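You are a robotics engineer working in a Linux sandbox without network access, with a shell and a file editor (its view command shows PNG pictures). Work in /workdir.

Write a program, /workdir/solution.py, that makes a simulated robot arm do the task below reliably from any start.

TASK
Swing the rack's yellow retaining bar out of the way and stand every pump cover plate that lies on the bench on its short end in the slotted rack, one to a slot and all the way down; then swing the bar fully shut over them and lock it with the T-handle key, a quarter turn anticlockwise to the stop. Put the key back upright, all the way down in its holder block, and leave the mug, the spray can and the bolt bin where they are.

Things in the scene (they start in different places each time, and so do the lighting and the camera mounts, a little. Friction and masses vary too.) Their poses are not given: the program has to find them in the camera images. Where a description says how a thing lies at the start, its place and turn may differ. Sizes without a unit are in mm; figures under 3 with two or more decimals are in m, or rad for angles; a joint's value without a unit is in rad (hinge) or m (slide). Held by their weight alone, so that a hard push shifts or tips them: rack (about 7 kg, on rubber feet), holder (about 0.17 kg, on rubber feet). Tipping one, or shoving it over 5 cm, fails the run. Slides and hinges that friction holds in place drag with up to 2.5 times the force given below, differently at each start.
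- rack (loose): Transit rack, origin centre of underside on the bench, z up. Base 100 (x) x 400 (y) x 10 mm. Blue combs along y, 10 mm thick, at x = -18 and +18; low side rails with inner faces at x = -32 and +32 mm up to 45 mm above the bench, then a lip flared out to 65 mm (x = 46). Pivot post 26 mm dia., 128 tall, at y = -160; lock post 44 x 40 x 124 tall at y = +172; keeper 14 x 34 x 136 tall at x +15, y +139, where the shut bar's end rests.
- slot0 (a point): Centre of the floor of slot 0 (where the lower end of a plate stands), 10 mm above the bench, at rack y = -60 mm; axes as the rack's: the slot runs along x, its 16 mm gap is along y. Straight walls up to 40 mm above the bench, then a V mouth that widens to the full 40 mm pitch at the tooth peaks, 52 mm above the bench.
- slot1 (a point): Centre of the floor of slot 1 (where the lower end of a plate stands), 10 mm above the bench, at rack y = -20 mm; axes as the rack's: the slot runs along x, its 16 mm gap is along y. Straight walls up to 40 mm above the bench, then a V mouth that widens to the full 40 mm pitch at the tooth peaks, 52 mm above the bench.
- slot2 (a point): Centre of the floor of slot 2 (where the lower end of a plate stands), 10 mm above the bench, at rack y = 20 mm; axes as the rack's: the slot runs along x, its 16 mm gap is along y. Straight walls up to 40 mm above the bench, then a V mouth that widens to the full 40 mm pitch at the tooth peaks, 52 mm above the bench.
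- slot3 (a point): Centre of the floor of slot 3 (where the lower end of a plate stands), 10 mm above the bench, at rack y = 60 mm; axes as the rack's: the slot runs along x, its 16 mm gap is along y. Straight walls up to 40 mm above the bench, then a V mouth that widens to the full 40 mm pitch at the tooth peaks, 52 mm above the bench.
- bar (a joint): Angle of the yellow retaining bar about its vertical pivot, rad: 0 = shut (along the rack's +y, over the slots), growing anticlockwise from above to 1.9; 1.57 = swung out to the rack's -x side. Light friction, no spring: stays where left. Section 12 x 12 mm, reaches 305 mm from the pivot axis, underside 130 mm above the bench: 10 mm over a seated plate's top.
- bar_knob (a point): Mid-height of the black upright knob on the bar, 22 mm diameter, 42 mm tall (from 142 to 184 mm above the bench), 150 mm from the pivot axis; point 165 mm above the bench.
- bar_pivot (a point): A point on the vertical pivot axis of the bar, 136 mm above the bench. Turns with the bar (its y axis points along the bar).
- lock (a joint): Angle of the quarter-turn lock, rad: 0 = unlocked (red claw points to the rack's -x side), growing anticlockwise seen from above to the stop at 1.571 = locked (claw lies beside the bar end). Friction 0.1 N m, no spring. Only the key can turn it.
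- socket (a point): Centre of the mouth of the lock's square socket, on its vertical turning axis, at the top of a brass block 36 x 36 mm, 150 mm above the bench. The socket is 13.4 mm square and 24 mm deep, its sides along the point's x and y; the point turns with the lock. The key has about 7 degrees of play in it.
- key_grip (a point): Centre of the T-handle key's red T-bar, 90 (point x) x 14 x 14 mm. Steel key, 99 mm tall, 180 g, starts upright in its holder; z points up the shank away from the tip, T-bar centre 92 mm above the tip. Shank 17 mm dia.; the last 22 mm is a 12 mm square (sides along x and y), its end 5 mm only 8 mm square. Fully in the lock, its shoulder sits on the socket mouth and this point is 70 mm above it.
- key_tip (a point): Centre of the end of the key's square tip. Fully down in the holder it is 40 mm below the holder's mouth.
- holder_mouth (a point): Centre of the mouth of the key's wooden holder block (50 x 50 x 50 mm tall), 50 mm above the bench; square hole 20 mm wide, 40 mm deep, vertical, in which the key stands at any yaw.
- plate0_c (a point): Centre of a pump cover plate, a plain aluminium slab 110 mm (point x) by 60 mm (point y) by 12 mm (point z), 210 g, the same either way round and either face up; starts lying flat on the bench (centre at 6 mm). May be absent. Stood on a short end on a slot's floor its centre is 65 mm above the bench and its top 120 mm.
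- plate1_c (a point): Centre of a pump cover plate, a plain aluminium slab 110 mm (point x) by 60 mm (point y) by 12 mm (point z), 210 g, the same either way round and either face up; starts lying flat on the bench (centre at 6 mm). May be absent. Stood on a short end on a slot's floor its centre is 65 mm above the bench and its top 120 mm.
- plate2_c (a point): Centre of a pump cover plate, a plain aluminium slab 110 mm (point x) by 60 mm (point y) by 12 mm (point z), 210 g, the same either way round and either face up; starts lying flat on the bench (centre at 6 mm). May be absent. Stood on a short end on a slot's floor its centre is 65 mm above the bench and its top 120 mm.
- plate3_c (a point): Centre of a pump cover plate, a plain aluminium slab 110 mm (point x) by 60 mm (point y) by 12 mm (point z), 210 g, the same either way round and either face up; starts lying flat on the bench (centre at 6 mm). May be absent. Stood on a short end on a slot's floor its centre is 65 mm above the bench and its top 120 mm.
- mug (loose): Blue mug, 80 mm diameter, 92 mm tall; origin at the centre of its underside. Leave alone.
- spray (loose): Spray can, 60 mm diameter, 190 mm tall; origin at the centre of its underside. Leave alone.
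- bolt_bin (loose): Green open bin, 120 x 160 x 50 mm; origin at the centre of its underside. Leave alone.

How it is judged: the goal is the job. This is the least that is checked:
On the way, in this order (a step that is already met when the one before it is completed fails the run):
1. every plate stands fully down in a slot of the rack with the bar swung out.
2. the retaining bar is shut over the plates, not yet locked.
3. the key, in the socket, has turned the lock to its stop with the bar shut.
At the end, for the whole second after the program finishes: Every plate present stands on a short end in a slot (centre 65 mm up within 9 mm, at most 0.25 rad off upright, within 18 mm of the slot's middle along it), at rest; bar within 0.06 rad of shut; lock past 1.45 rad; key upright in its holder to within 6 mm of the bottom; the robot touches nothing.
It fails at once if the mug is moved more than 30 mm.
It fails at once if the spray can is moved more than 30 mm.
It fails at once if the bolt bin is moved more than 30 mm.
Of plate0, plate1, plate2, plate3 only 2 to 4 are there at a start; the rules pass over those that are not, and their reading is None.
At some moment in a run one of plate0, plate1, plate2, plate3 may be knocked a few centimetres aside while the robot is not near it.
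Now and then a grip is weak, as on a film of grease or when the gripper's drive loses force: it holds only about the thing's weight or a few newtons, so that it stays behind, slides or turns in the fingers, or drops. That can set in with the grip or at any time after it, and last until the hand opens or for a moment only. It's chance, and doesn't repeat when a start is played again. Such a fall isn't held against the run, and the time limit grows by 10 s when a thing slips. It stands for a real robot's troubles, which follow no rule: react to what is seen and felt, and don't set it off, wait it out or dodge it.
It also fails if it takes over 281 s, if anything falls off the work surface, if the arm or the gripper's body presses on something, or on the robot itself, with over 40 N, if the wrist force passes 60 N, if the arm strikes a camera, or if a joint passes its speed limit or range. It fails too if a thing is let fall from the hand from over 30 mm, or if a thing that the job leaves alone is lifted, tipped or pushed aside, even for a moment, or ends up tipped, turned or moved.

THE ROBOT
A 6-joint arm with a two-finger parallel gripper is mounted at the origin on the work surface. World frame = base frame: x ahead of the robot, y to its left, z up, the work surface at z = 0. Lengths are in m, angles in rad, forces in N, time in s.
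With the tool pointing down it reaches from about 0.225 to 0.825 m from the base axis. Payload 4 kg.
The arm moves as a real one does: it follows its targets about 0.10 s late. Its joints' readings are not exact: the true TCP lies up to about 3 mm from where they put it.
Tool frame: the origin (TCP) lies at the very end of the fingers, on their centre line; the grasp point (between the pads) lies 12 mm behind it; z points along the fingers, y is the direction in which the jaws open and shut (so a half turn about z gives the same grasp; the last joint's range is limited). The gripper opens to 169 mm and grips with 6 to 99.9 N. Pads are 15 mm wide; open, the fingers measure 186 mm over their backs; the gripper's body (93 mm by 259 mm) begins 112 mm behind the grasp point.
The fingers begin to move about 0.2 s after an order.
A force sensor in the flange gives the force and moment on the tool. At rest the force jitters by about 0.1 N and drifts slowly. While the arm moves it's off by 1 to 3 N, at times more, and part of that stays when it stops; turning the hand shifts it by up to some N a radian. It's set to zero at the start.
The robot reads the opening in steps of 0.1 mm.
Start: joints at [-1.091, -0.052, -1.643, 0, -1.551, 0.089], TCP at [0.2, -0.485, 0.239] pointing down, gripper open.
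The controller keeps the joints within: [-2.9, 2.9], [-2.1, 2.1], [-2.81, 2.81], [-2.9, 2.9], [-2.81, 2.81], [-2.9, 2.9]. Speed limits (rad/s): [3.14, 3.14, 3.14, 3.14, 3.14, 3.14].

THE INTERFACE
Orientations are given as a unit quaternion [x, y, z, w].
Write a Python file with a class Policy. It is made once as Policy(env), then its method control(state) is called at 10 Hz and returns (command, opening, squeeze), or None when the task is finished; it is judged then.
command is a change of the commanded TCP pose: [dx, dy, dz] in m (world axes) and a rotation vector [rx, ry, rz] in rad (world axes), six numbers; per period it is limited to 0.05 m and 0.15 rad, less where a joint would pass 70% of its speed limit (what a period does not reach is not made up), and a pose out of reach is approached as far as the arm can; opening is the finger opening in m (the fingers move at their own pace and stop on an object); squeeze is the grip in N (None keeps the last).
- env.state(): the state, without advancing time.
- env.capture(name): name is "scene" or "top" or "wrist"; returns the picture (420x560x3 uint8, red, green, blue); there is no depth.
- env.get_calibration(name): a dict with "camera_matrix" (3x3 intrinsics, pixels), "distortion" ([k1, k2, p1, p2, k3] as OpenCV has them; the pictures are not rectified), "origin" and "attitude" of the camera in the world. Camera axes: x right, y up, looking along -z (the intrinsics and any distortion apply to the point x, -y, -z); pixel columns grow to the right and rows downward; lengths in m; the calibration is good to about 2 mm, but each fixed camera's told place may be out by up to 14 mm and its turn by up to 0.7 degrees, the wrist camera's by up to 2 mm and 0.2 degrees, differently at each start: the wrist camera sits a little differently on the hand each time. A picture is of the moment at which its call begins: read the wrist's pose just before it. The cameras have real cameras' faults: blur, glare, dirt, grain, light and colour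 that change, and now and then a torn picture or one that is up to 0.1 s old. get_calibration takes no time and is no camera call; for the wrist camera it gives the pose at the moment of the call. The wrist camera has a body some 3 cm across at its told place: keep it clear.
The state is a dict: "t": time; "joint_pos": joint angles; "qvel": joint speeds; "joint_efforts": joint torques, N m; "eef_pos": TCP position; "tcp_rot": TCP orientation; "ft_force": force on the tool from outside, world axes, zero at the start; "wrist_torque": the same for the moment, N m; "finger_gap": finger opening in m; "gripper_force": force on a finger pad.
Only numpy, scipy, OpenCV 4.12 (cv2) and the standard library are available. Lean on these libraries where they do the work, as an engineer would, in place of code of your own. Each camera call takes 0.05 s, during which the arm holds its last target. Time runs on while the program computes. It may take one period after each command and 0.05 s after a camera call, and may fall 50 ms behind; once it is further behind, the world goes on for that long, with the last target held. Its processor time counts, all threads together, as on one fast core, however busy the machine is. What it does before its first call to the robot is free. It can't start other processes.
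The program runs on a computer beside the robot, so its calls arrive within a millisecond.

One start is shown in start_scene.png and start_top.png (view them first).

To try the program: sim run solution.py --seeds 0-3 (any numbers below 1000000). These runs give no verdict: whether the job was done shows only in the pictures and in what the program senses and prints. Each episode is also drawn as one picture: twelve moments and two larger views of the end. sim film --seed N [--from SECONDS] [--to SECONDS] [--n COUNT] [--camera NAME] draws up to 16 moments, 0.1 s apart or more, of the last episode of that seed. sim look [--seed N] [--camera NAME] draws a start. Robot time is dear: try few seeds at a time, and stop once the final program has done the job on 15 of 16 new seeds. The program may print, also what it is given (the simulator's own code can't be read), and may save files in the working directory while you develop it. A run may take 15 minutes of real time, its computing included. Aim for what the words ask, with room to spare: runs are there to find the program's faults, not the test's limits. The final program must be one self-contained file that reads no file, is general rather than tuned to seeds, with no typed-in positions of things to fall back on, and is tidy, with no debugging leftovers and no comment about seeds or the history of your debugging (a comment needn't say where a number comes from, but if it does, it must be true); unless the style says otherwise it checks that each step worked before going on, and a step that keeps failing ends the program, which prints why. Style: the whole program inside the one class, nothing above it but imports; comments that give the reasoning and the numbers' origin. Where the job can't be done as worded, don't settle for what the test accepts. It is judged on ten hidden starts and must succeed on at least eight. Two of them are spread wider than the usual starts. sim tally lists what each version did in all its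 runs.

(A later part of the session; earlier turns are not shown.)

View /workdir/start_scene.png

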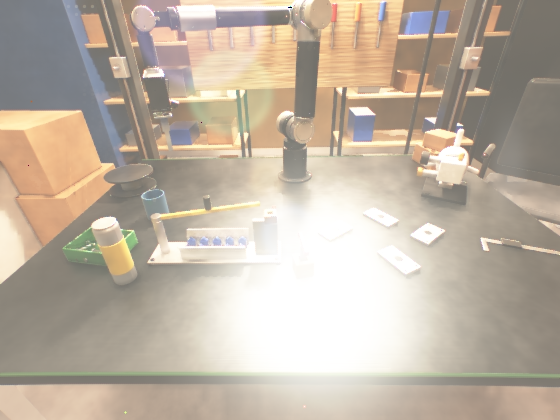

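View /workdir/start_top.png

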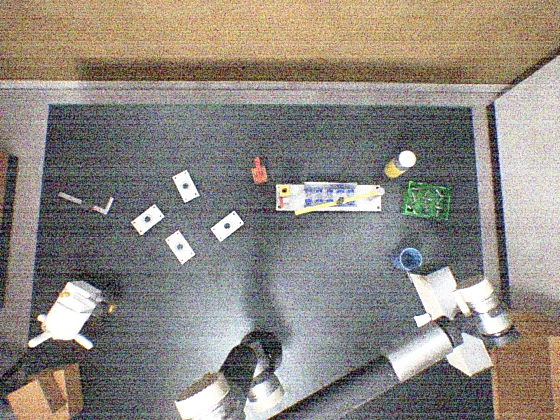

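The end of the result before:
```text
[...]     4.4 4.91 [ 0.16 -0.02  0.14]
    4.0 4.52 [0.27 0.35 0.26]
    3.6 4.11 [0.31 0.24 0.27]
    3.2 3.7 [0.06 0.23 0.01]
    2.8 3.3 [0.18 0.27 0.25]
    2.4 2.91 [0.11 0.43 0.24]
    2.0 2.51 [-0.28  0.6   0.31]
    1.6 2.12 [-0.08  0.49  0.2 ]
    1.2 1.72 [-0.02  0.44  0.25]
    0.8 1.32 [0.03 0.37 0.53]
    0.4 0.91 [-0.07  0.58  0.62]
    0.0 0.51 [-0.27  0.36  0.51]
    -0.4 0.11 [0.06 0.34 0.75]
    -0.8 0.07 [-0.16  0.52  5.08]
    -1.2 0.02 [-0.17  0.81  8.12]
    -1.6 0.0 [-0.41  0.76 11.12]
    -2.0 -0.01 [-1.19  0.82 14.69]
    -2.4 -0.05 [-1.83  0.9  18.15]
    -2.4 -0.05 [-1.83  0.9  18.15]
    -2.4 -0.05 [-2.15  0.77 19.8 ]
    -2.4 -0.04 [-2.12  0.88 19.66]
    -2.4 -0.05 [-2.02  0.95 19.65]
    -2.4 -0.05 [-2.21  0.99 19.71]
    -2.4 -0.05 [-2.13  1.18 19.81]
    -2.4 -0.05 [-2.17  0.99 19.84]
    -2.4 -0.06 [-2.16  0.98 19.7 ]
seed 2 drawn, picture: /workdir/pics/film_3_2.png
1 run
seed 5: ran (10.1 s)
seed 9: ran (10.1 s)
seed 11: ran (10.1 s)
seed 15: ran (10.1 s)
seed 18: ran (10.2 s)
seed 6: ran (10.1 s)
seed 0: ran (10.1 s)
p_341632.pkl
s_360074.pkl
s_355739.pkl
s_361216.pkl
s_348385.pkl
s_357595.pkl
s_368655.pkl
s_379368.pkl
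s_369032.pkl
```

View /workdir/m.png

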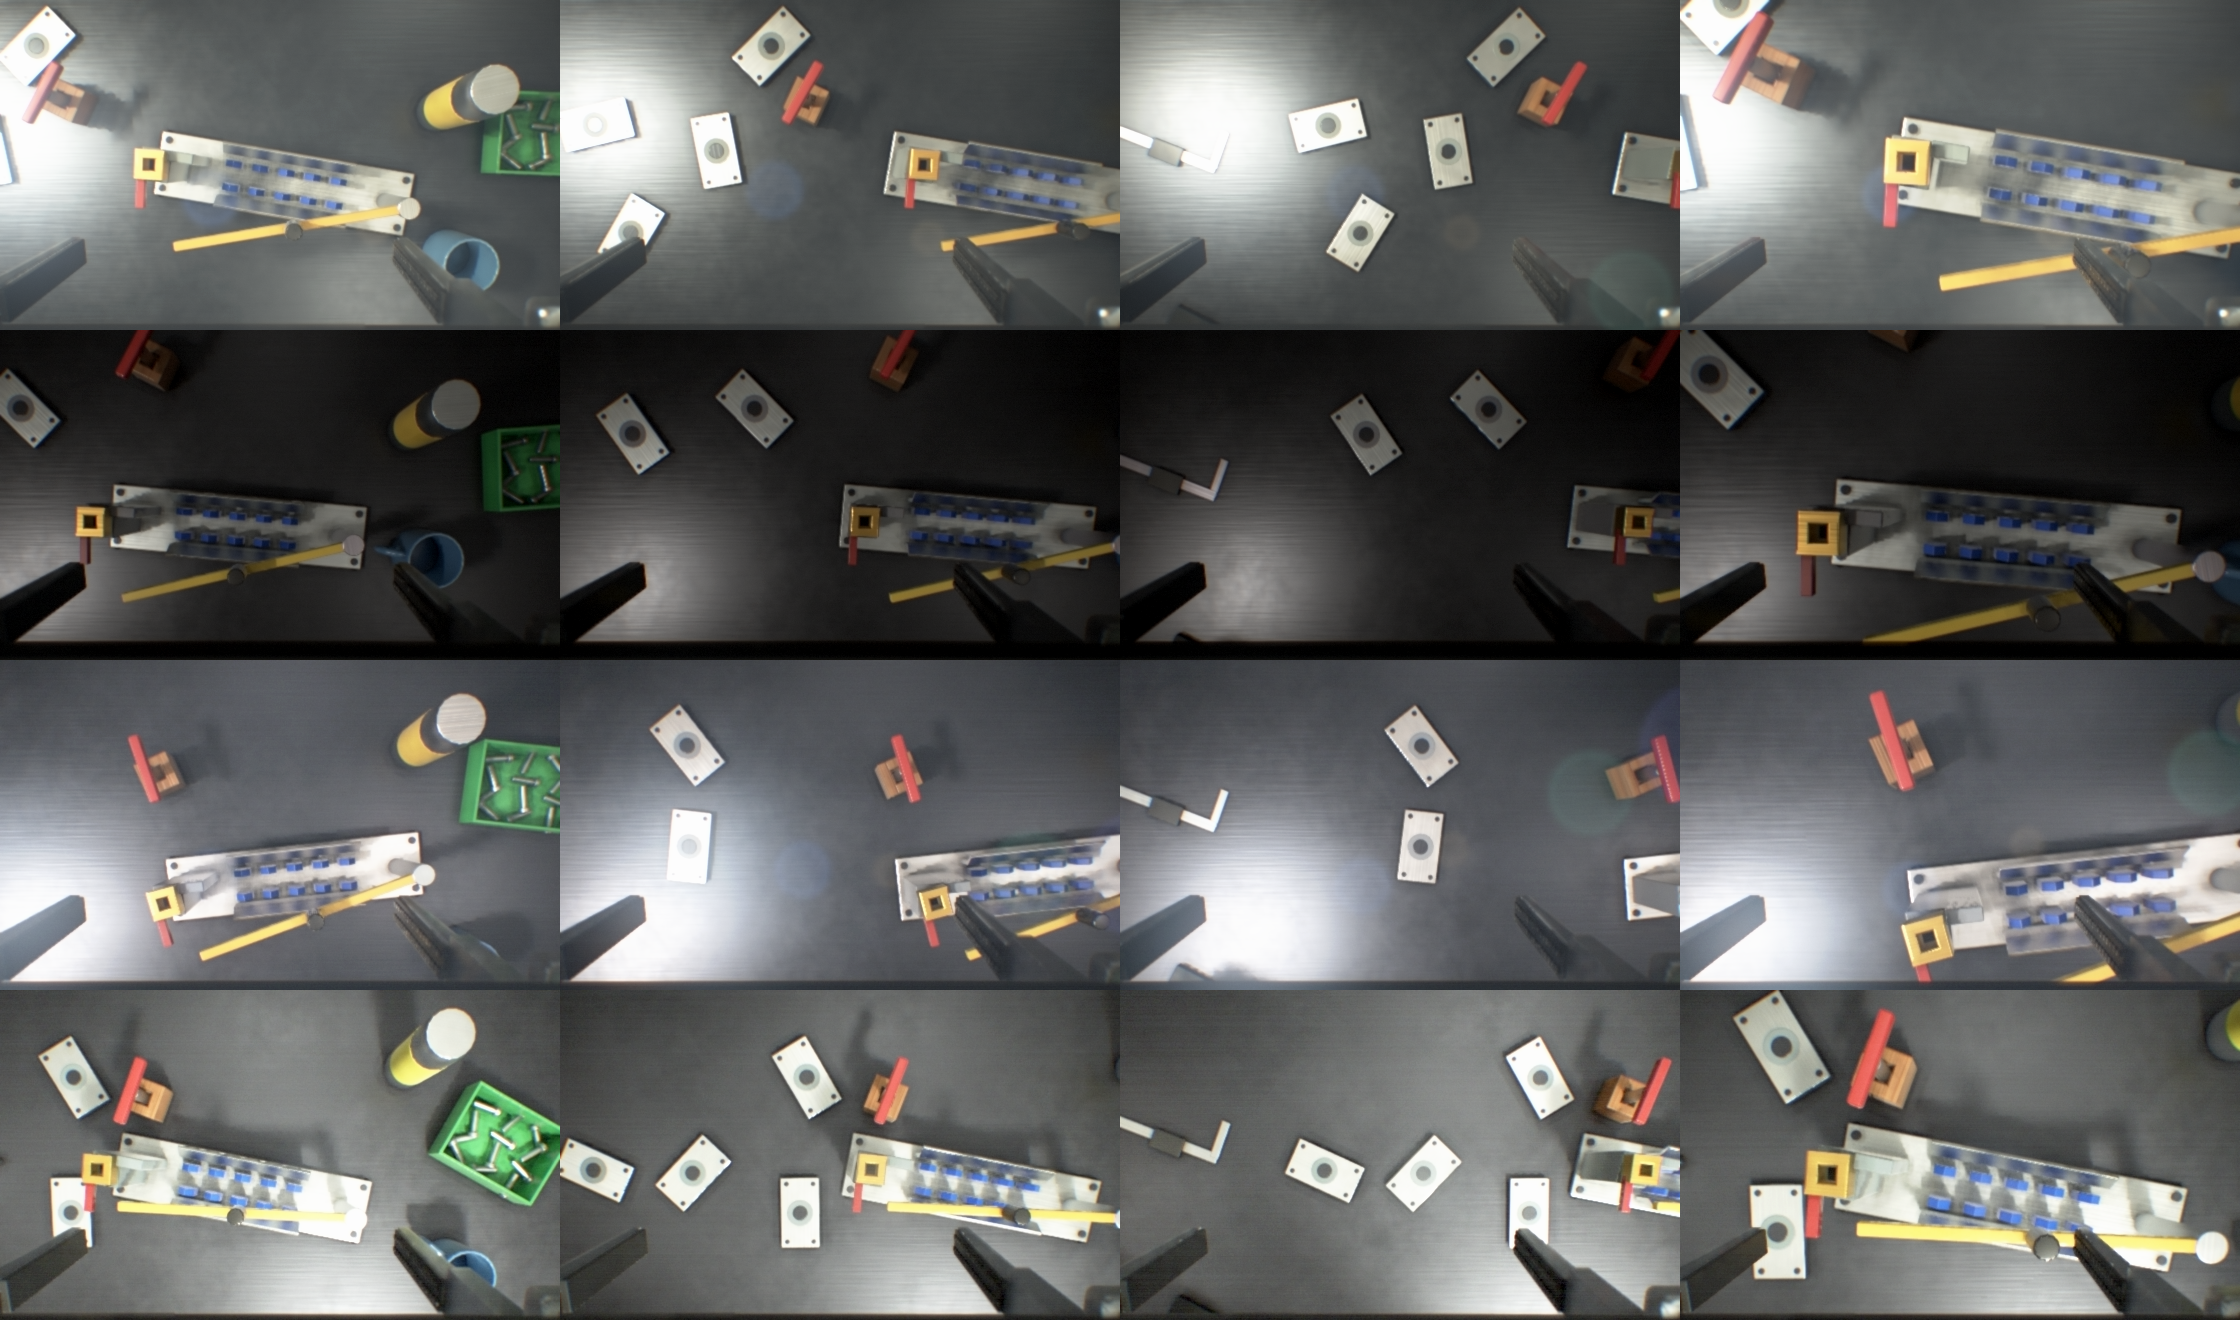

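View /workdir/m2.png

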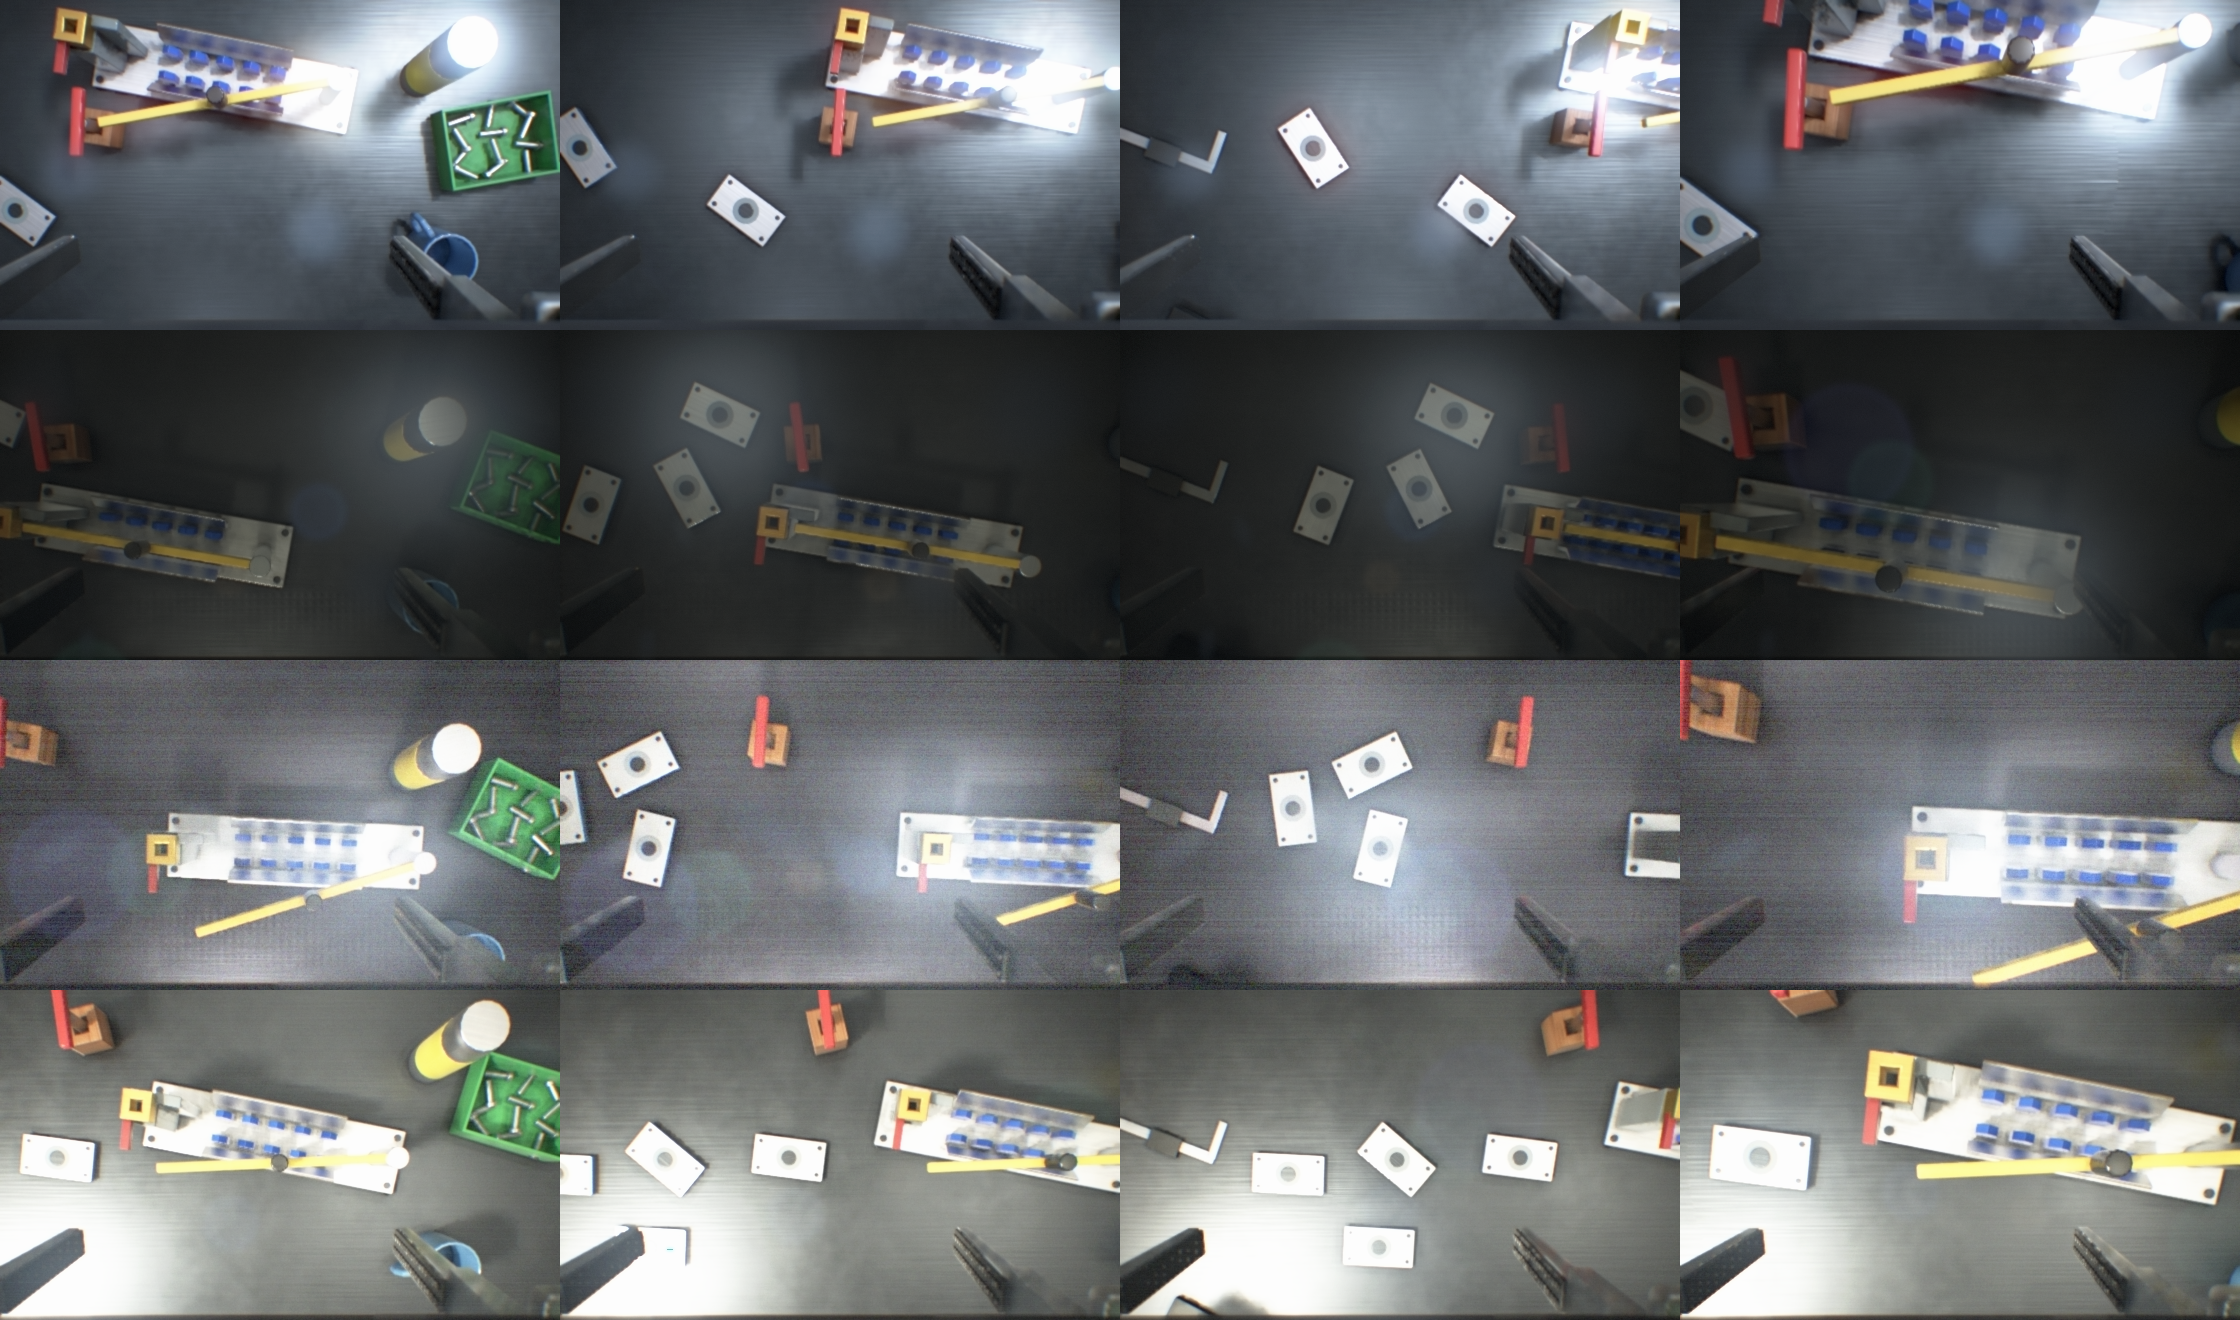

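```bash
cd /workdir; cat > o.py <<'E'
import pickle,glob,os,cv2,numpy as np
from scipy.spatial.transform import Rotation as R
def proj(c,P):
    Rc=R.from_quat(c['attitude']).as_matrix()*[1,-1,-1]
    q=(P-c['origin'])@Rc; K=c['camera_matrix']
    return q[...,:2]/q[...,2:]*[K[0,0],K[1,1]]+K[:2,2]
def back(c,uv,z):
    Rc=R.from_quat(c['attitude']).as_matrix()*[1,-1,-1]
    d=Rc@np.linalg.solve(c['camera_matrix'],[*uv,1]); return c['origin']+d*(z-c['origin'][2])/d[2]
def ortho(p,cx,cy,yaw,z,hx,hy,res):
    X,Y=np.meshgrid(np.arange(-hx,hx,res),-np.arange(-hy,hy,res))
    P=np.stack([cx+X*np.cos(yaw)-Y*np.sin(yaw),cy+X*np.sin(yaw)+Y*np.cos(yaw),X*0+z],-1)
    return cv2.remap(p[3],proj(p[1],P).astype('f4'),None,cv2.INTER_CUBIC)[:,:,::-1]
l,p=pickle.load(open('d/s_355739.pkl','rb'));v=p[10]
a=back(v[1],(1843-1680,489-330),.01);b=back(v[1],(2172-1680,518-330),.01);d=back(v[1],(2166-1680,583-330),.01);print(a,b,np.linalg.norm(a-b),np.linalg.norm(b-d))
yaw=np.arctan2(*(a-b)[1::-1]);c=(a+d)/2
g=lambda i:(255*(i/255)**.5).astype('u1')
o=[g(ortho(v,c[0],c[1],yaw,z,.25,.1,.0004)) for z in (.01,.045,.142)]
l,p=pickle.load(open('d/s_348385.pkl','rb'));v=p[10];a=back(v[1],(101,57),.012)
o.append(np.hstack([ortho(v,a[0],a[1],.5,.012,.125,.1,.0004),ortho(v,*back(v[1],(191,68),.109)[:2],-.3,.109,.125,.1,.0004)]))
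cv2.imwrite('m.png',np.vstack([i[:500,:1250] for i in o]))
l,p=pickle.load(open('d/p_341632.pkl','rb'))
t=p[0][1];s=p[1][1]
for uv in [(125,300),(100,275),(70,290),(40,345),(100,348)]: print('vise top',back(t,uv,0),back(t,uv,.15))
for uv in [(420,205),(465,208),(450,165),(455,135)]: print('vise scene',back(s,uv,0),back(s,uv,.15),back(s,uv,.25))
print('calip',back(t,(115,203),0))
E
python3 o.py
```

View /workdir/m.png

```text
[0.52465114 0.00839043 0.01      ] [ 0.49033403 -0.37152722  0.01      ] 0.3814643982379553 0.07627831948762202
vise top [0.18374873 0.53453662 0.        ] [0.20182328 0.46584613 0.15      ]
vise top [0.27794683 0.63249746 0.        ] [0.28523756 0.55259239 0.15      ]
vise top [0.22443   0.7432675 0.       ] [0.23784735 0.65068145 0.15      ]
vise top [0.02696383 0.84365059 0.        ] [0.06298715 0.73957266 0.15      ]
vise top [0.01239259 0.6208195  0.        ] [0.05008403 0.54225133 0.15      ]
vise scene [0.25611174 0.49899584 0.        ] [0.5321267  0.34865503 0.15      ] [0.71613667 0.24842783 0.25      ]
vise scene [0.27443123 0.66823395 0.        ] [0.54547062 0.47192811 0.15      ] [0.72616354 0.34105755 0.25      ]
vise scene [-0.19812003  0.84389439  0.        ] [0.20126417 0.59987921 0.15      ] [0.46752031 0.43720242 0.25      ]
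vise scene [-0.80309847  1.17982805  0.        ] [-0.23940225  0.84457336  0.15      ] [0.13639523 0.62107024 0.25      ]
calip [0.55214817 0.58630821 0.        ]
```

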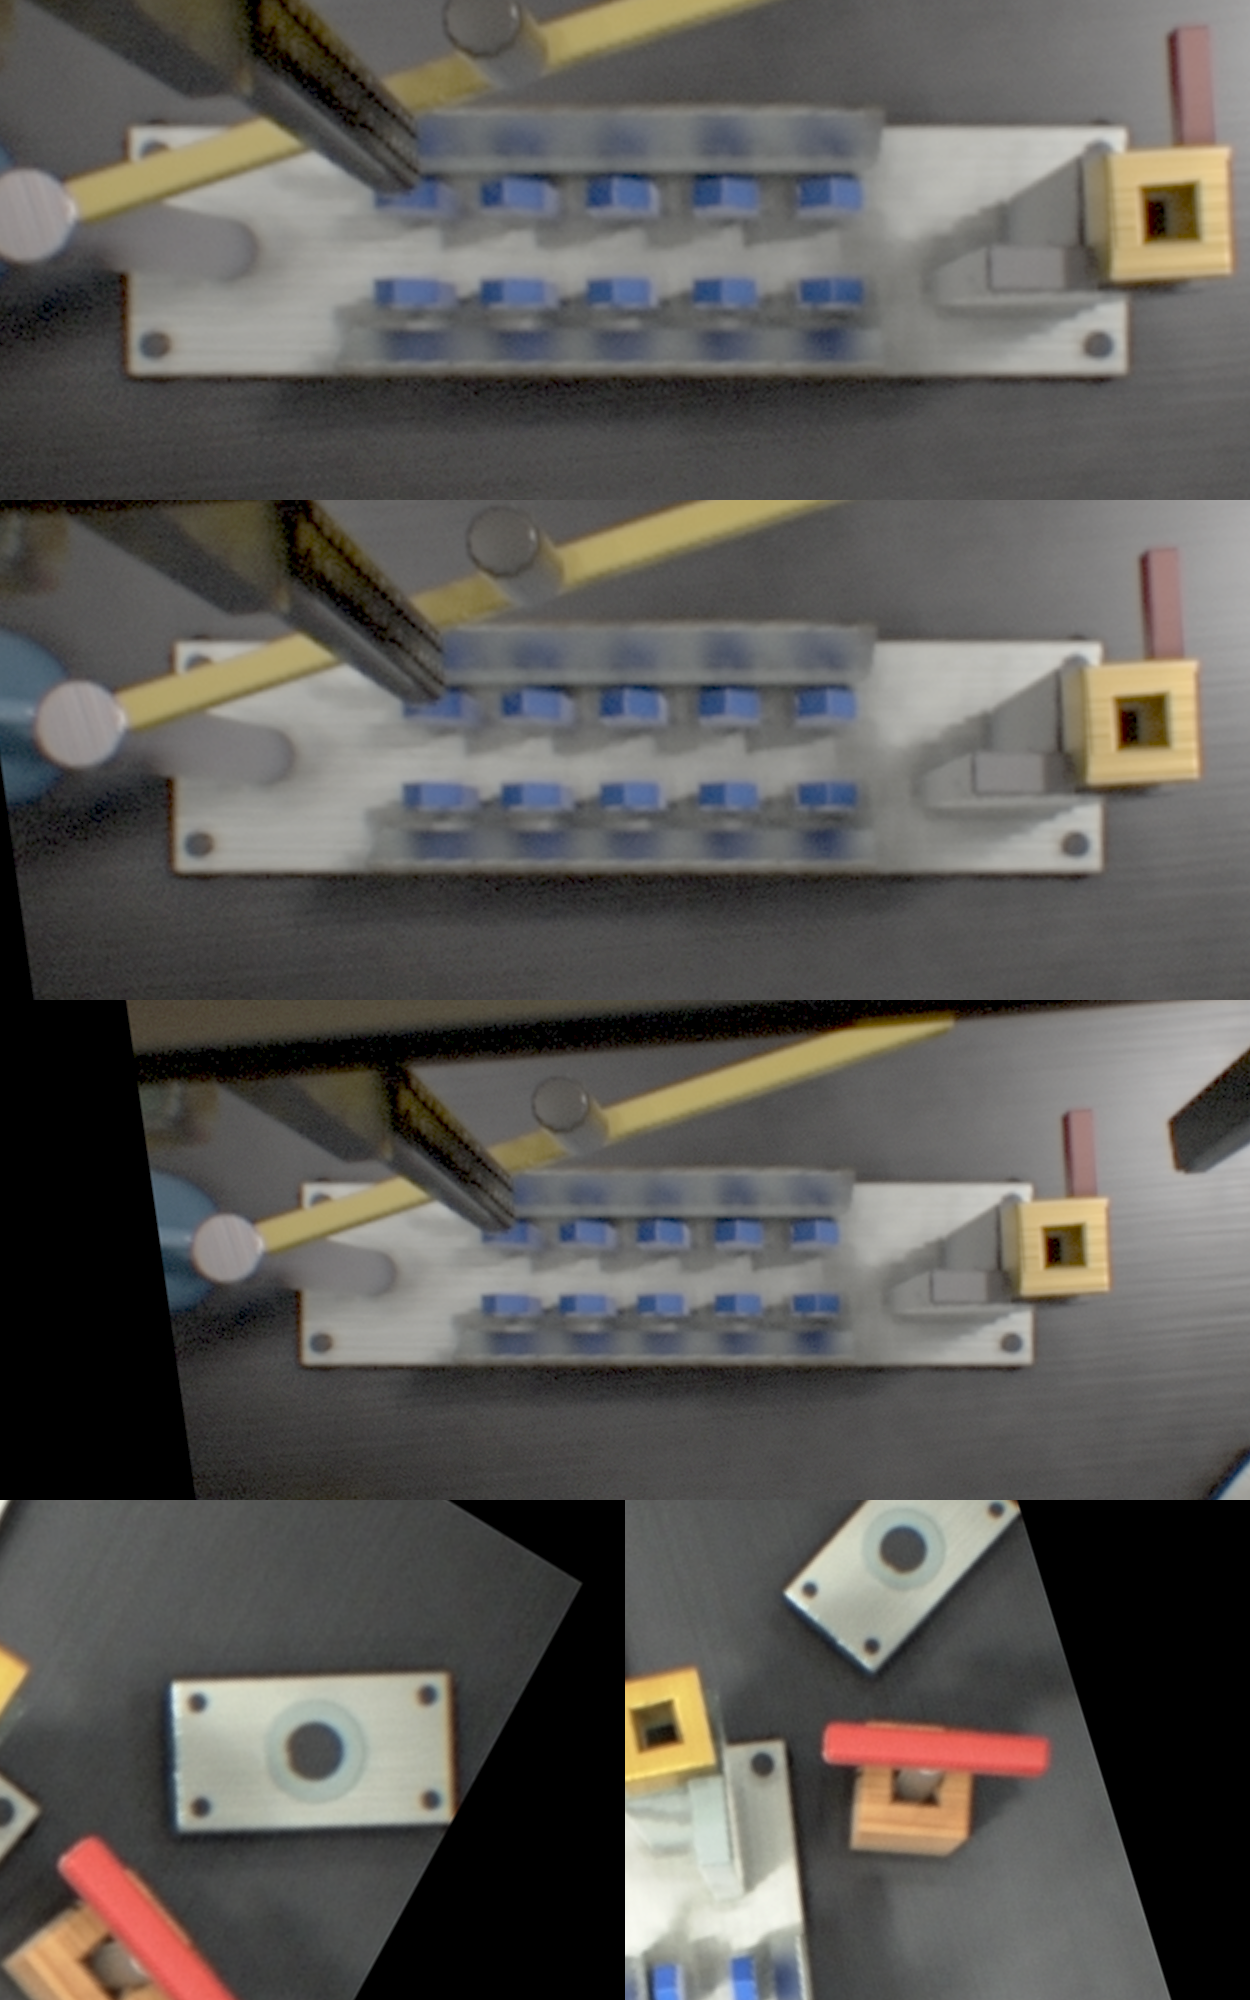

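```bash
cd /workdir; cat > solution.py <<'E'
import itertools
from types import SimpleNamespace

import cv2
import numpy as np
from scipy.ndimage import maximum_filter, uniform_filter1d
from scipy.optimize import least_squares
from scipy.spatial.transform import Rotation


class Policy:
    """Racks the pump cover plates, shuts the bar over them and locks it.

    The job is one generator that yields a TCP step for each control period. All is found
    with the wrist camera, and every contact is made gently and confirmed by feel or sight.

    The jaw axis stays level throughout, so a hand pose is [x, y, z, yaw, tilt]: yaw is the
    heading of the camera's side of the hand, and a positive tilt swings the fingers from
    straight down towards that heading. A thing on the bench is a spot, [x, y, yaw].
    Units are m, rad, N and s.
    """

    class Failed(Exception):
        """A step that could not be made to work."""

    # Arm lengths, fitted to logged joint angles and TCP poses.
    SHOULDER_Z, UPPER_ARM, FOREARM, WRIST_TO_TCP = 0.2342, 0.4069, 0.5444, 0.3912
    ELBOW_OFFSET, WRIST_OFFSET = 0.006, 0.0526
    # Inside the controller's limits. Joint 5 also stays off its singularity at 0 and does
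    # not fold the wide gripper body back on to the forearm.
    JOINT_MIN = np.array([-2.8, -2.0, -2.65, -2.6, -2.15, -2.8])
    JOINT_MAX = np.array([2.8, 2.0, -0.35, 2.6, -0.45, 2.8])
    JOINT_STEP = 0.19       # per period; the controller clips steps above 0.22

    # A plate is gripped across its width with the hand tilted, and stood up by tilting
    # the hand 90 degrees back. The split leaves the gripper's body 45 mm over the bench
    # at the pick and 15 mm over the lock at the slot nearest to it.
    PICK_TILT = np.radians(52)
    PLATE_GRIP = 0.035      # TCP from the plate's centre: the whole pad is still on the plate
    PAD_HALF_WIDTH = 0.0075
    SQUEEZE = 80.0

    # From the task's description.
    SLOTS_Y = (-0.06, -0.02, 0.02, 0.06)    # filled so that the hand leans over empty slots
    PIVOT_Y, LOCK_Y, KNOB_RADIUS = -0.16, 0.172, 0.15
    TBAR_TOP = {"holder": 0.109, "socket": 0.227, "bench": 0.015}
    BAR_OPEN = 1.65
    KEY_PLAY = np.radians(7)

    GREY, RED, YELLOW, BLUE = range(4)      # the channels of a view
    LAST_ROW = 315          # the gripper's body hides the picture below this row

    def __init__(self, env):
        self.env = env
        self.state = None
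        self.pose = self.sent_pos = self.sent_rot = None
        self.opening, self.squeeze = 0.169, self.SQUEEZE
        self.camera = None              # the wrist camera's place in the tool frame
        self.mount_error = np.zeros(3)
        self.rack = self.holder = self.key = None
        self.bar = 0.0
        self.plates = []                # spots of the plates that lie on the bench
        self.racked = 0
        self.make_models()
        self.job = self.run()

    def control(self, state):
        self.state = state
        try:
            return next(self.job), self.opening, self.squeeze
        except StopIteration:
            self.say("done")
        except self.Failed as reason:
            self.say(f"giving up: {reason}")
        return None

    def say(self, text):
        print(f"{self.state['t']:6.1f} s  {text}")

    # ------------------------------------------------------------------ the job

    def run(self):
        yield from self.wake()
        yield from self.find_everything()
        yield from self.swing_bar(self.BAR_OPEN, tolerance=0.12)
        yield from self.rack_plates()
        yield from self.swing_bar(0.0, tolerance=0.03)
        yield from self.lock_bar()

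    def wake(self):
        """Let the arm settle, then take its pose as the one commanded."""
        for _ in range(4):
            yield np.zeros(6)
        self.sent_pos = self.state["eef_pos"].copy()
        self.sent_rot = Rotation.from_quat(self.state["tcp_rot"])
        x_axis = self.sent_rot.apply([1, 0, 0])
        self.pose = np.r_[self.sent_pos, np.arctan2(x_axis[1], x_axis[0]), np.arcsin(x_axis[2])]
        told = self.env.get_calibration("wrist")["origin"]
        self.camera = self.sent_rot.inv().apply(told - self.sent_pos)

    def find_everything(self):
        views = []
        for second in (False, True):
            views += yield from self.survey(second)
            self.rack = self.find_rack(views)
            keys = self.find_tbars(views, "holder")
            self.plates = self.find_plates(views)
            if self.rack is not None and keys and len(self.plates) >= 2:
                break
        if self.rack is None or not keys or not self.plates:
            raise self.Failed("the rack, the key or the plates are not to be seen")
        self.holder = self.key = keys[0]
        yield from self.measure_rack()
        self.say(f"rack at {self.rack.round(3)}, key at {self.key.round(3)}, "
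                 f"{len(self.plates)} plates")

    def survey(self, second):
        """Overlapping views of the bench. The second round sees it from other angles, which
        moves the glare, and reaches further in and out."""
        stops = [(0.47, y, 0.45, 0.0, 0.14) for y in (-0.22, 0.05, 0.32)]
        if second:
            stops = [(r * np.cos(a), r * np.sin(a), 0.42, a, tilt) for r, a, tilt in
                     ((0.36, -0.4, 0.0), (0.36, 0.7, 0.0), (0.56, 0.55, 0.25), (0.56, -0.1, 0.25))]
        if abs(stops[-1][1] - self.pose[1]) < abs(stops[0][1] - self.pose[1]):
            stops.reverse()
        self.opening = 0.169            # fingers out of the picture's middle
        views = []
        for stop in stops:
            yield from self.travel(np.array(stop))
            views.append((yield from self.look()))
        return views

    def measure_rack(self):
        """Fit the rack in two views a quarter turn apart. The error in the camera's told
        place turns with the hand and the rack does not, so the fit finds both."""
        views = []
        for turn, height in ((0.0, 0.48), (-np.pi / 2, 0.58)):
            views.append((yield from self.look_at(
                [*self.rack[:2], 0], self.rack[2] + turn, height, ahead=0.12)))

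        def place(p, view):
            frame = self.frame(p)
            frame[:3, 3] -= view.tool[:3, :3] @ p[3:]
            return frame

        found, score = self.fit(self.rack_edges, views, place, np.r_[self.rack, 0, 0, 0],
                                [0.02, 0.02, 0.1, 0.001, 0.001, 0.001])
        if score < 0.4:
            raise self.Failed("the rack does not look like the rack from close by")
        self.rack, self.mount_error = found[:3], found[3:]
        self.bar = self.bar_angle(views[0])

    # ------------------------------------------------------------------ the bar

    def swing_bar(self, goal, tolerance):
        """The jaws lie across the knob's path, so they push it even if the grip is weak."""
        for _ in range(4):
            self.opening = 0.05
            yield from self.travel(self.knob_pose(self.bar, 0.205))
            yield from self.move([self.knob_pose(self.bar, 0.155)], speed=0.15)
            if (yield from self.grip(0.022, squeeze=12.0)):
                if goal > 0:
                    yield from self.move([self.knob_pose(a, 0.155)
                                          for a in np.linspace(self.bar, goal, 15)], speed=0.12)
                    self.bar = goal
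                else:
                    yield from self.push_bar_shut()
            yield from self.release(0.05)
            yield from self.move([self.pose + [0, 0, 0.06, 0, 0]])
            middle = self.on_bar(self.bar, 0.17)
            self.opening = 0.169
            view = yield from self.look_at([*middle, 0.142], self.pose[3], 0.34)
            self.bar = self.bar_angle(view)
            self.say(f"bar at {self.bar:.3f} rad")
            if abs(self.bar - goal) < tolerance:
                return
        raise self.Failed("the bar does not go where it is swung")

    def push_bar_shut(self):
        """Swing most of the way, then creep until the keeper is felt."""
        near = min(self.bar, 0.05)
        yield from self.move([self.knob_pose(a, 0.155) for a in np.linspace(self.bar, near, 15)],
                             speed=0.12)
        rest = yield from self.rest_force()
        back = -self.frame(self.rack)[:3, 0]
        for angle in np.arange(near, -0.03, -0.006):
            yield self.step(self.knob_pose(angle, 0.155))
            if (self.state["ft_force"] - rest) @ back > 7:
                break
        self.bar = 0.0

    def on_bar(self, angle, radius):
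        return self.on_rack(-radius * np.sin(angle), self.PIVOT_Y + radius * np.cos(angle))

    def knob_pose(self, angle, z):
        return np.r_[self.on_bar(angle, self.KNOB_RADIUS), z, self.rack[2] + angle - np.pi / 2, 0]

    def on_rack(self, x, y):
        return (self.frame(self.rack) @ [x, y, 0, 1])[:2]

    # ------------------------------------------------------------------ the plates

    def rack_plates(self):
        """Go on until all the plates ever counted are in and a fresh survey finds no more."""
        expected = len(self.plates)
        for _ in range(20):
            if self.racked == len(self.SLOTS_Y):
                return
            if not self.plates:
                views = yield from self.survey(second=False)
                self.plates = self.find_plates(views)
                if self.racked + len(self.plates) < expected:
                    views += yield from self.survey(second=True)
                    self.plates = self.find_plates(views)
                expected = max(expected, self.racked + len(self.plates))
                if not self.plates:
                    if self.racked < expected:
                        raise self.Failed("a plate is neither in a slot nor flat on the bench")
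                    return
            yield from self.handle_a_plate()
        raise self.Failed("the plates keep failing to get into the rack")

    def handle_a_plate(self):
        """Rack a plate that can be taken as it lies, or else turn one so that it can be."""
        options = [(abs(pick[3] - self.rack[2] - np.pi / 2), i, pick)
                   for i, spot in enumerate(self.plates)
                   for pick in self.tilted_picks(spot, self.others(i))]
        if not options:
            yield from self.shift_a_plate()
            return
        _, index, pick = min(options, key=lambda option: option[0])
        self.opening = 0.08
        yield from self.travel(self.backed_off(pick, 0.08))
        spot = yield from self.find_plate_again(index)
        if spot is None:
            return
        picks = [p for p in self.tilted_picks(spot, self.others(index))
                 if np.linalg.norm(p[:2] - pick[:2]) < 0.015 and abs(p[3] - pick[3]) < 0.3]
        if not picks:
            self.say("the plate has moved")
            return
        held = yield from self.pick_tilted(picks[0], 0.06, self.PLATE_GRIP, 0.006)
        if held is None:
            return
        del self.plates[index]
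        if (yield from self.stand_in_slot(held)):
            self.racked += 1
            self.say(f"plate {self.racked} stands in its slot")
        else:
            self.plates = []            # it may have landed anywhere, or on another: survey

    def others(self, index):
        return self.plates[:index] + self.plates[index + 1:]

    def find_plate_again(self, index):
        """A plate may have been knocked aside, so each is looked at just before it is taken."""
        spot = self.plates[index]
        for again in (False, True):
            if again:
                view = yield from self.look_at([*spot[:2], 0.012], self.pose[3], 0.45)
            else:
                view = yield from self.look()
            seen = [s for s in self.find_plates([view], around=spot) if all(
                np.linalg.norm(s[:2] - other[:2]) > 0.03 for other in self.others(index))]
            if seen:
                self.plates[index] = min(seen, key=lambda s: np.linalg.norm(s[:2] - spot[:2]))
                return self.plates[index]
        self.say("the plate is not where it was")
        self.plates = []
        return None

    def tilted_picks(self, spot, plates):
        """The tilted grips, at either end of a plate, that are within reach and clear."""
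        picks = []
        for yaw in (spot[2], spot[2] + np.pi):
            xy = spot[:2] - self.PLATE_GRIP * self.heading(yaw)
            picks += self.usable_picks(xy, yaw, 0.08, self.obstacles(plates))
        return picks

    def usable_picks(self, xy, yaw, opening, boxes):
        picks = []
        for turn in self.windings(yaw, xy):
            pick = np.r_[xy, 0.007, turn, self.PICK_TILT]
            poses = [pick, self.backed_off(pick, 0.03), self.backed_off(pick, 0.08),
                     pick + [0, 0, 0.06, 0, 0], pick + [0, 0, 0.2, 0, -0.4]]
            if self.allowed(np.array(poses), boxes, opening):
                picks.append(pick)
        return picks

    def pick_tilted(self, pick, width, reach, centre_z):
        """Feel for the bench and grip. Returns how the thing sits in the hand, as [x, z,
        pitch] in the tool frame of the point `reach` ahead of the TCP at height centre_z."""
        yield from self.move([self.backed_off(pick, 0.03), pick + [0, 0, 0.004, 0, 0]], speed=0.12)
        bench = yield from self.touch_down(0.011)
        if bench is not None and (yield from self.grip(width)):
            bench -= self.PAD_HALF_WIDTH * np.sin(pick[4])      # a corner of the pads touched
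            point = np.r_[pick[:2] + reach * self.heading(pick[3]), bench + centre_z]
            x, _, z = self.rotation(pick).inv().apply(point - self.state["eef_pos"])
            return np.array([x, z, np.pi / 2 - pick[4]])
        self.say("the grip missed")
        yield from self.release(width + 0.02)
        yield from self.move([self.backed_off(self.pose, 0.08)])
        return None

    def stand_in_slot(self, held):
        """Carry the gripped plate to the next slot, and say whether it ends up seated.

        The plate travels beside the rack and crosses its side rail only at the last, so that
        one that slips falls on the open bench. Until then it leans, so that it falls flat.
        """
        slot_y = self.SLOTS_Y[self.racked]
        yaw = self.rack[2] + np.pi / 2

        def hand_pose(x, bottom, lean=0.0):
            return self.placing_pose(held, np.r_[self.on_rack(x, slot_y), bottom + 0.055], yaw, lean)

        yield from self.move([self.pose + [0, 0, 0.03, 0, 0]], speed=0.1)
        held = yield from self.check_held_plate(held)
        if held is not None:
            yield from self.travel(hand_pose(-0.115, 0.08, lean=0.2), self.plate_points(held),
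                                   width=0.06)
            held = yield from self.check_held_plate(held)
        if held is not None:
            above, home = hand_pose(0, 0.08), hand_pose(0, 0.01)
            if self.allowed(np.array([above, home]), self.obstacles(self.plates, slots=False), 0.06):
                yield from self.move([hand_pose(-0.06, 0.08), above], speed=0.15, width=0.06)
                yield from self.move([hand_pose(0, 0.056)], speed=0.08, width=0.06)
                reached = yield from self.seat(home[2], 0.06)
                if reached or not self.holding(0.06):
                    yield from self.release(0.08)
                    yield from self.move([self.backed_off(self.pose, 0.04), np.r_[
                        self.backed_off(above, 0.04)[:2], above[2] + 0.01, above[3:]]], speed=0.15)
                    return (yield from self.is_seated(slot_y))
                self.say("the plate does not go down")
                yield from self.move([above, hand_pose(-0.115, 0.08)], speed=0.1, width=0.06)
        yield from self.lay_down()
        return False

    def placing_pose(self, held, point, yaw, lean=0.0):
        """The hand pose that holds the thing upright, or leaning, with its point at `point`."""
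        pose = np.r_[point, yaw, lean - held[2]]
        pose[:3] -= self.rotation(pose).apply([held[0], 0, held[1]])
        return pose

    def check_held_plate(self, held):
        """How the plate sits in the hand now; None if it is gone or has swung out of sight."""
        view = yield from self.look()
        if not self.holding(0.06):
            self.say("the plate has slipped out of the hand")
            return None

        def place(p, view):
            return view.tool @ self.held_frame(p, sideways=p[3])

        # A plate that slips turns about the pads and slides out along its length.
        best, best_score = None, 0.55
        for turn, slide in itertools.product((0, -0.12, -0.24, -0.36, 0.12), (0, 0.007)):
            c, s = np.cos(turn), np.sin(turn)
            x, z = held[:2] * (1 + slide / self.PLATE_GRIP)
            guess = [c * x + s * z, c * z - s * x, held[2] + turn, 0]
            found, score = self.fit(self.held_plate_edges, [view], place, guess,
                                    [0.004, 0.004, 0.1, 0.002])
            if score > best_score:
                best, best_score = found[:3], score
            if best_score > 0.75:
                break
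        if best is None:
            self.say("the plate has turned in the hand")
            return None
        # Within the camera's error, the grip made on the bench is the better measure.
        if np.linalg.norm(best[:2] - held[:2]) < 0.005 and abs(best[2] - held[2]) < 0.06:
            return held
        self.say("the plate has shifted in the hand")
        return best

    def is_seated(self, slot_y):
        """Measure the height of the plate's face in the slot."""
        def place(p, view):
            upright = np.eye(4)
            upright[:3, :3] = Rotation.from_euler("xy", [-np.pi / 2, np.pi / 2 + p[3]]).as_matrix()
            upright[:3, :3] = Rotation.from_euler("x", p[4]).as_matrix() @ upright[:3, :3]
            upright[:3, 3] = p[0], slot_y + p[1], 0.065 + p[2]
            return self.frame(self.rack) @ upright

        for again in (False, True):
            if again:
                view = yield from self.look_at([*self.on_rack(0, slot_y), 0.09],
                                               self.rack[2] + np.pi / 2, 0.33, tilt=-0.45)
            else:
                view = yield from self.look()
            found, score = self.fit(self.racked_plate_edges, [view], place, np.zeros(5),
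                                    [0.002, 0.001, 0.004, 0.02, 0.04])
            if score > 0.5 and abs(found[2]) < 0.006:
                return True
        self.say("no plate is seen seated in the slot")
        return False

    def lay_down(self):
        """Put a plate that has turned in the hand flat on the bench, if it is still there.

        However it has swung, its free end is ahead of a steeply tilted hand. Once that end is
        on the bench, drawing the lightly gripping hand back and down lays the plate flat.
        """
        if self.holding(0.06):
            hanging = np.vstack([self.plate_points([0.04 * np.sin(a), 0.04 * np.cos(a), a])
                                 for a in (-0.9, -0.4, 0.1, 0.66)])
            start = self.pose if self.pose[2] < 0.06 else None
            if start is None:
                spot, pick = next(self.free_spots(self.pose[:2], self.plates), (None, None))
                if pick is None:
                    raise self.Failed("there is no room to put a plate down")
                start = np.r_[pick[:2] + 0.06 * self.heading(pick[3]), 0.125, pick[3:]]
                yield from self.travel(start, hanging, width=0.06)
                self.squeeze = 6.0
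                yield from self.touch_down(0.115, speed=0.02)
            self.squeeze = 6.0
            length = 0.09               # from the pads to the free end
            rise = np.arcsin(np.clip((self.pose[2] - 0.012) / length, 0, 1))
            foot = self.pose[:2] + length * np.cos(rise) * self.heading(self.pose[3])
            yield from self.move([np.r_[foot - length * np.cos(a) * self.heading(self.pose[3]),
                                        0.012 + length * np.sin(a), self.pose[3:]]
                                  for a in np.linspace(rise, 0, 8)], speed=0.06)
        yield from self.release(0.08)
        yield from self.move([self.backed_off(self.pose, 0.04)])

    def free_spots(self, near, plates):
        """Places, nearest first, where a plate has room and can be taken with a tilted hand."""
        grid = [np.array(xy) for xy in itertools.product(np.arange(0.3, 0.66, 0.05),
                                                         np.arange(-0.15, 0.46, 0.05))]
        boxes = self.obstacles(plates)
        for xy in sorted(grid, key=lambda xy: np.linalg.norm(xy - near)):
            if self.clearance(np.r_[xy, 0.0], boxes) < 0.085:
                continue
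            for turn in (np.pi / 2, 2.1, -np.pi / 2, -2.1):
                spot = np.r_[xy, np.arctan2(xy[1], xy[0]) + turn]
                pick_xy = xy - self.PLATE_GRIP * self.heading(spot[2])
                # The wider opening leaves slack for a plate that is not put down exactly.
                for pick in self.usable_picks(pick_xy, spot[2], 0.11, boxes):
                    yield spot, pick

    def shift_a_plate(self):
        """Take a plate from straight above and put it where the tilted hand can get at it."""
        for index, spot in enumerate(self.plates):
            grips = self.upright_picks(spot, self.others(index))
            if grips:
                break
        else:
            raise self.Failed("no plate can be gripped where it lies")
        self.opening = grips[0][1] + 0.02
        yield from self.look_at([*spot[:2], 0.012], grips[0][0][3], 0.36, picture=False)
        spot = yield from self.find_plate_again(index)
        grips = [] if spot is None else self.upright_picks(spot, self.others(index))
        if not grips:
            return
        pick, width = grips[0]
        offset = np.linalg.inv(self.frame(spot)) @ self.frame(pick[[0, 1, 3]])
        boxes = self.obstacles(self.others(index))
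        for target, _ in self.free_spots(spot[:2], self.others(index)):
            puts = []
            for half in (0, np.pi):
                frame = self.frame(target + [0, 0, half]) @ offset
                puts += [np.r_[frame[:2, 3], pick[2], yaw, 0] for yaw in
                         self.windings(np.arctan2(frame[1, 0], frame[0, 0]), frame[:2, 3])]
            puts = [put for put in puts if self.allowed(put[None], boxes, width + 0.02)]
            if puts:
                break
        else:
            raise self.Failed("there is no room to turn a plate")
        put = min(puts, key=lambda put: abs(put[3] - pick[3]))
        self.say("turning a plate that cannot be taken as it lies")
        self.opening = width + 0.02
        lift = np.array([0, 0, 0.035, 0, 0])
        yield from self.travel(pick + lift)
        yield from self.move([pick + [0, 0, 0.004, 0, 0]], speed=0.12)
        if (yield from self.touch_down(0.011)) is not None and (yield from self.grip(width)):
            put[2] = self.pose[2] + 0.002
            corners = self.box_points((-0.055, 0.055), (-0.03, 0.03), (0, 0), 0.02)
            load = self.apply(np.diag([1, -1, -1, 1]) @ np.linalg.inv(offset), corners)
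            del self.plates[index]
            yield from self.move([self.pose + lift], speed=0.15)
            yield from self.travel(put + lift, load, width=width)
            if self.holding(width):
                yield from self.move([put], speed=0.08)
                self.plates.append(target)
            else:
                self.say("the plate has slipped out of the hand")
                self.plates = []
        yield from self.release(width + 0.02)
        yield from self.move([self.pose + lift])

    def upright_picks(self, spot, plates):
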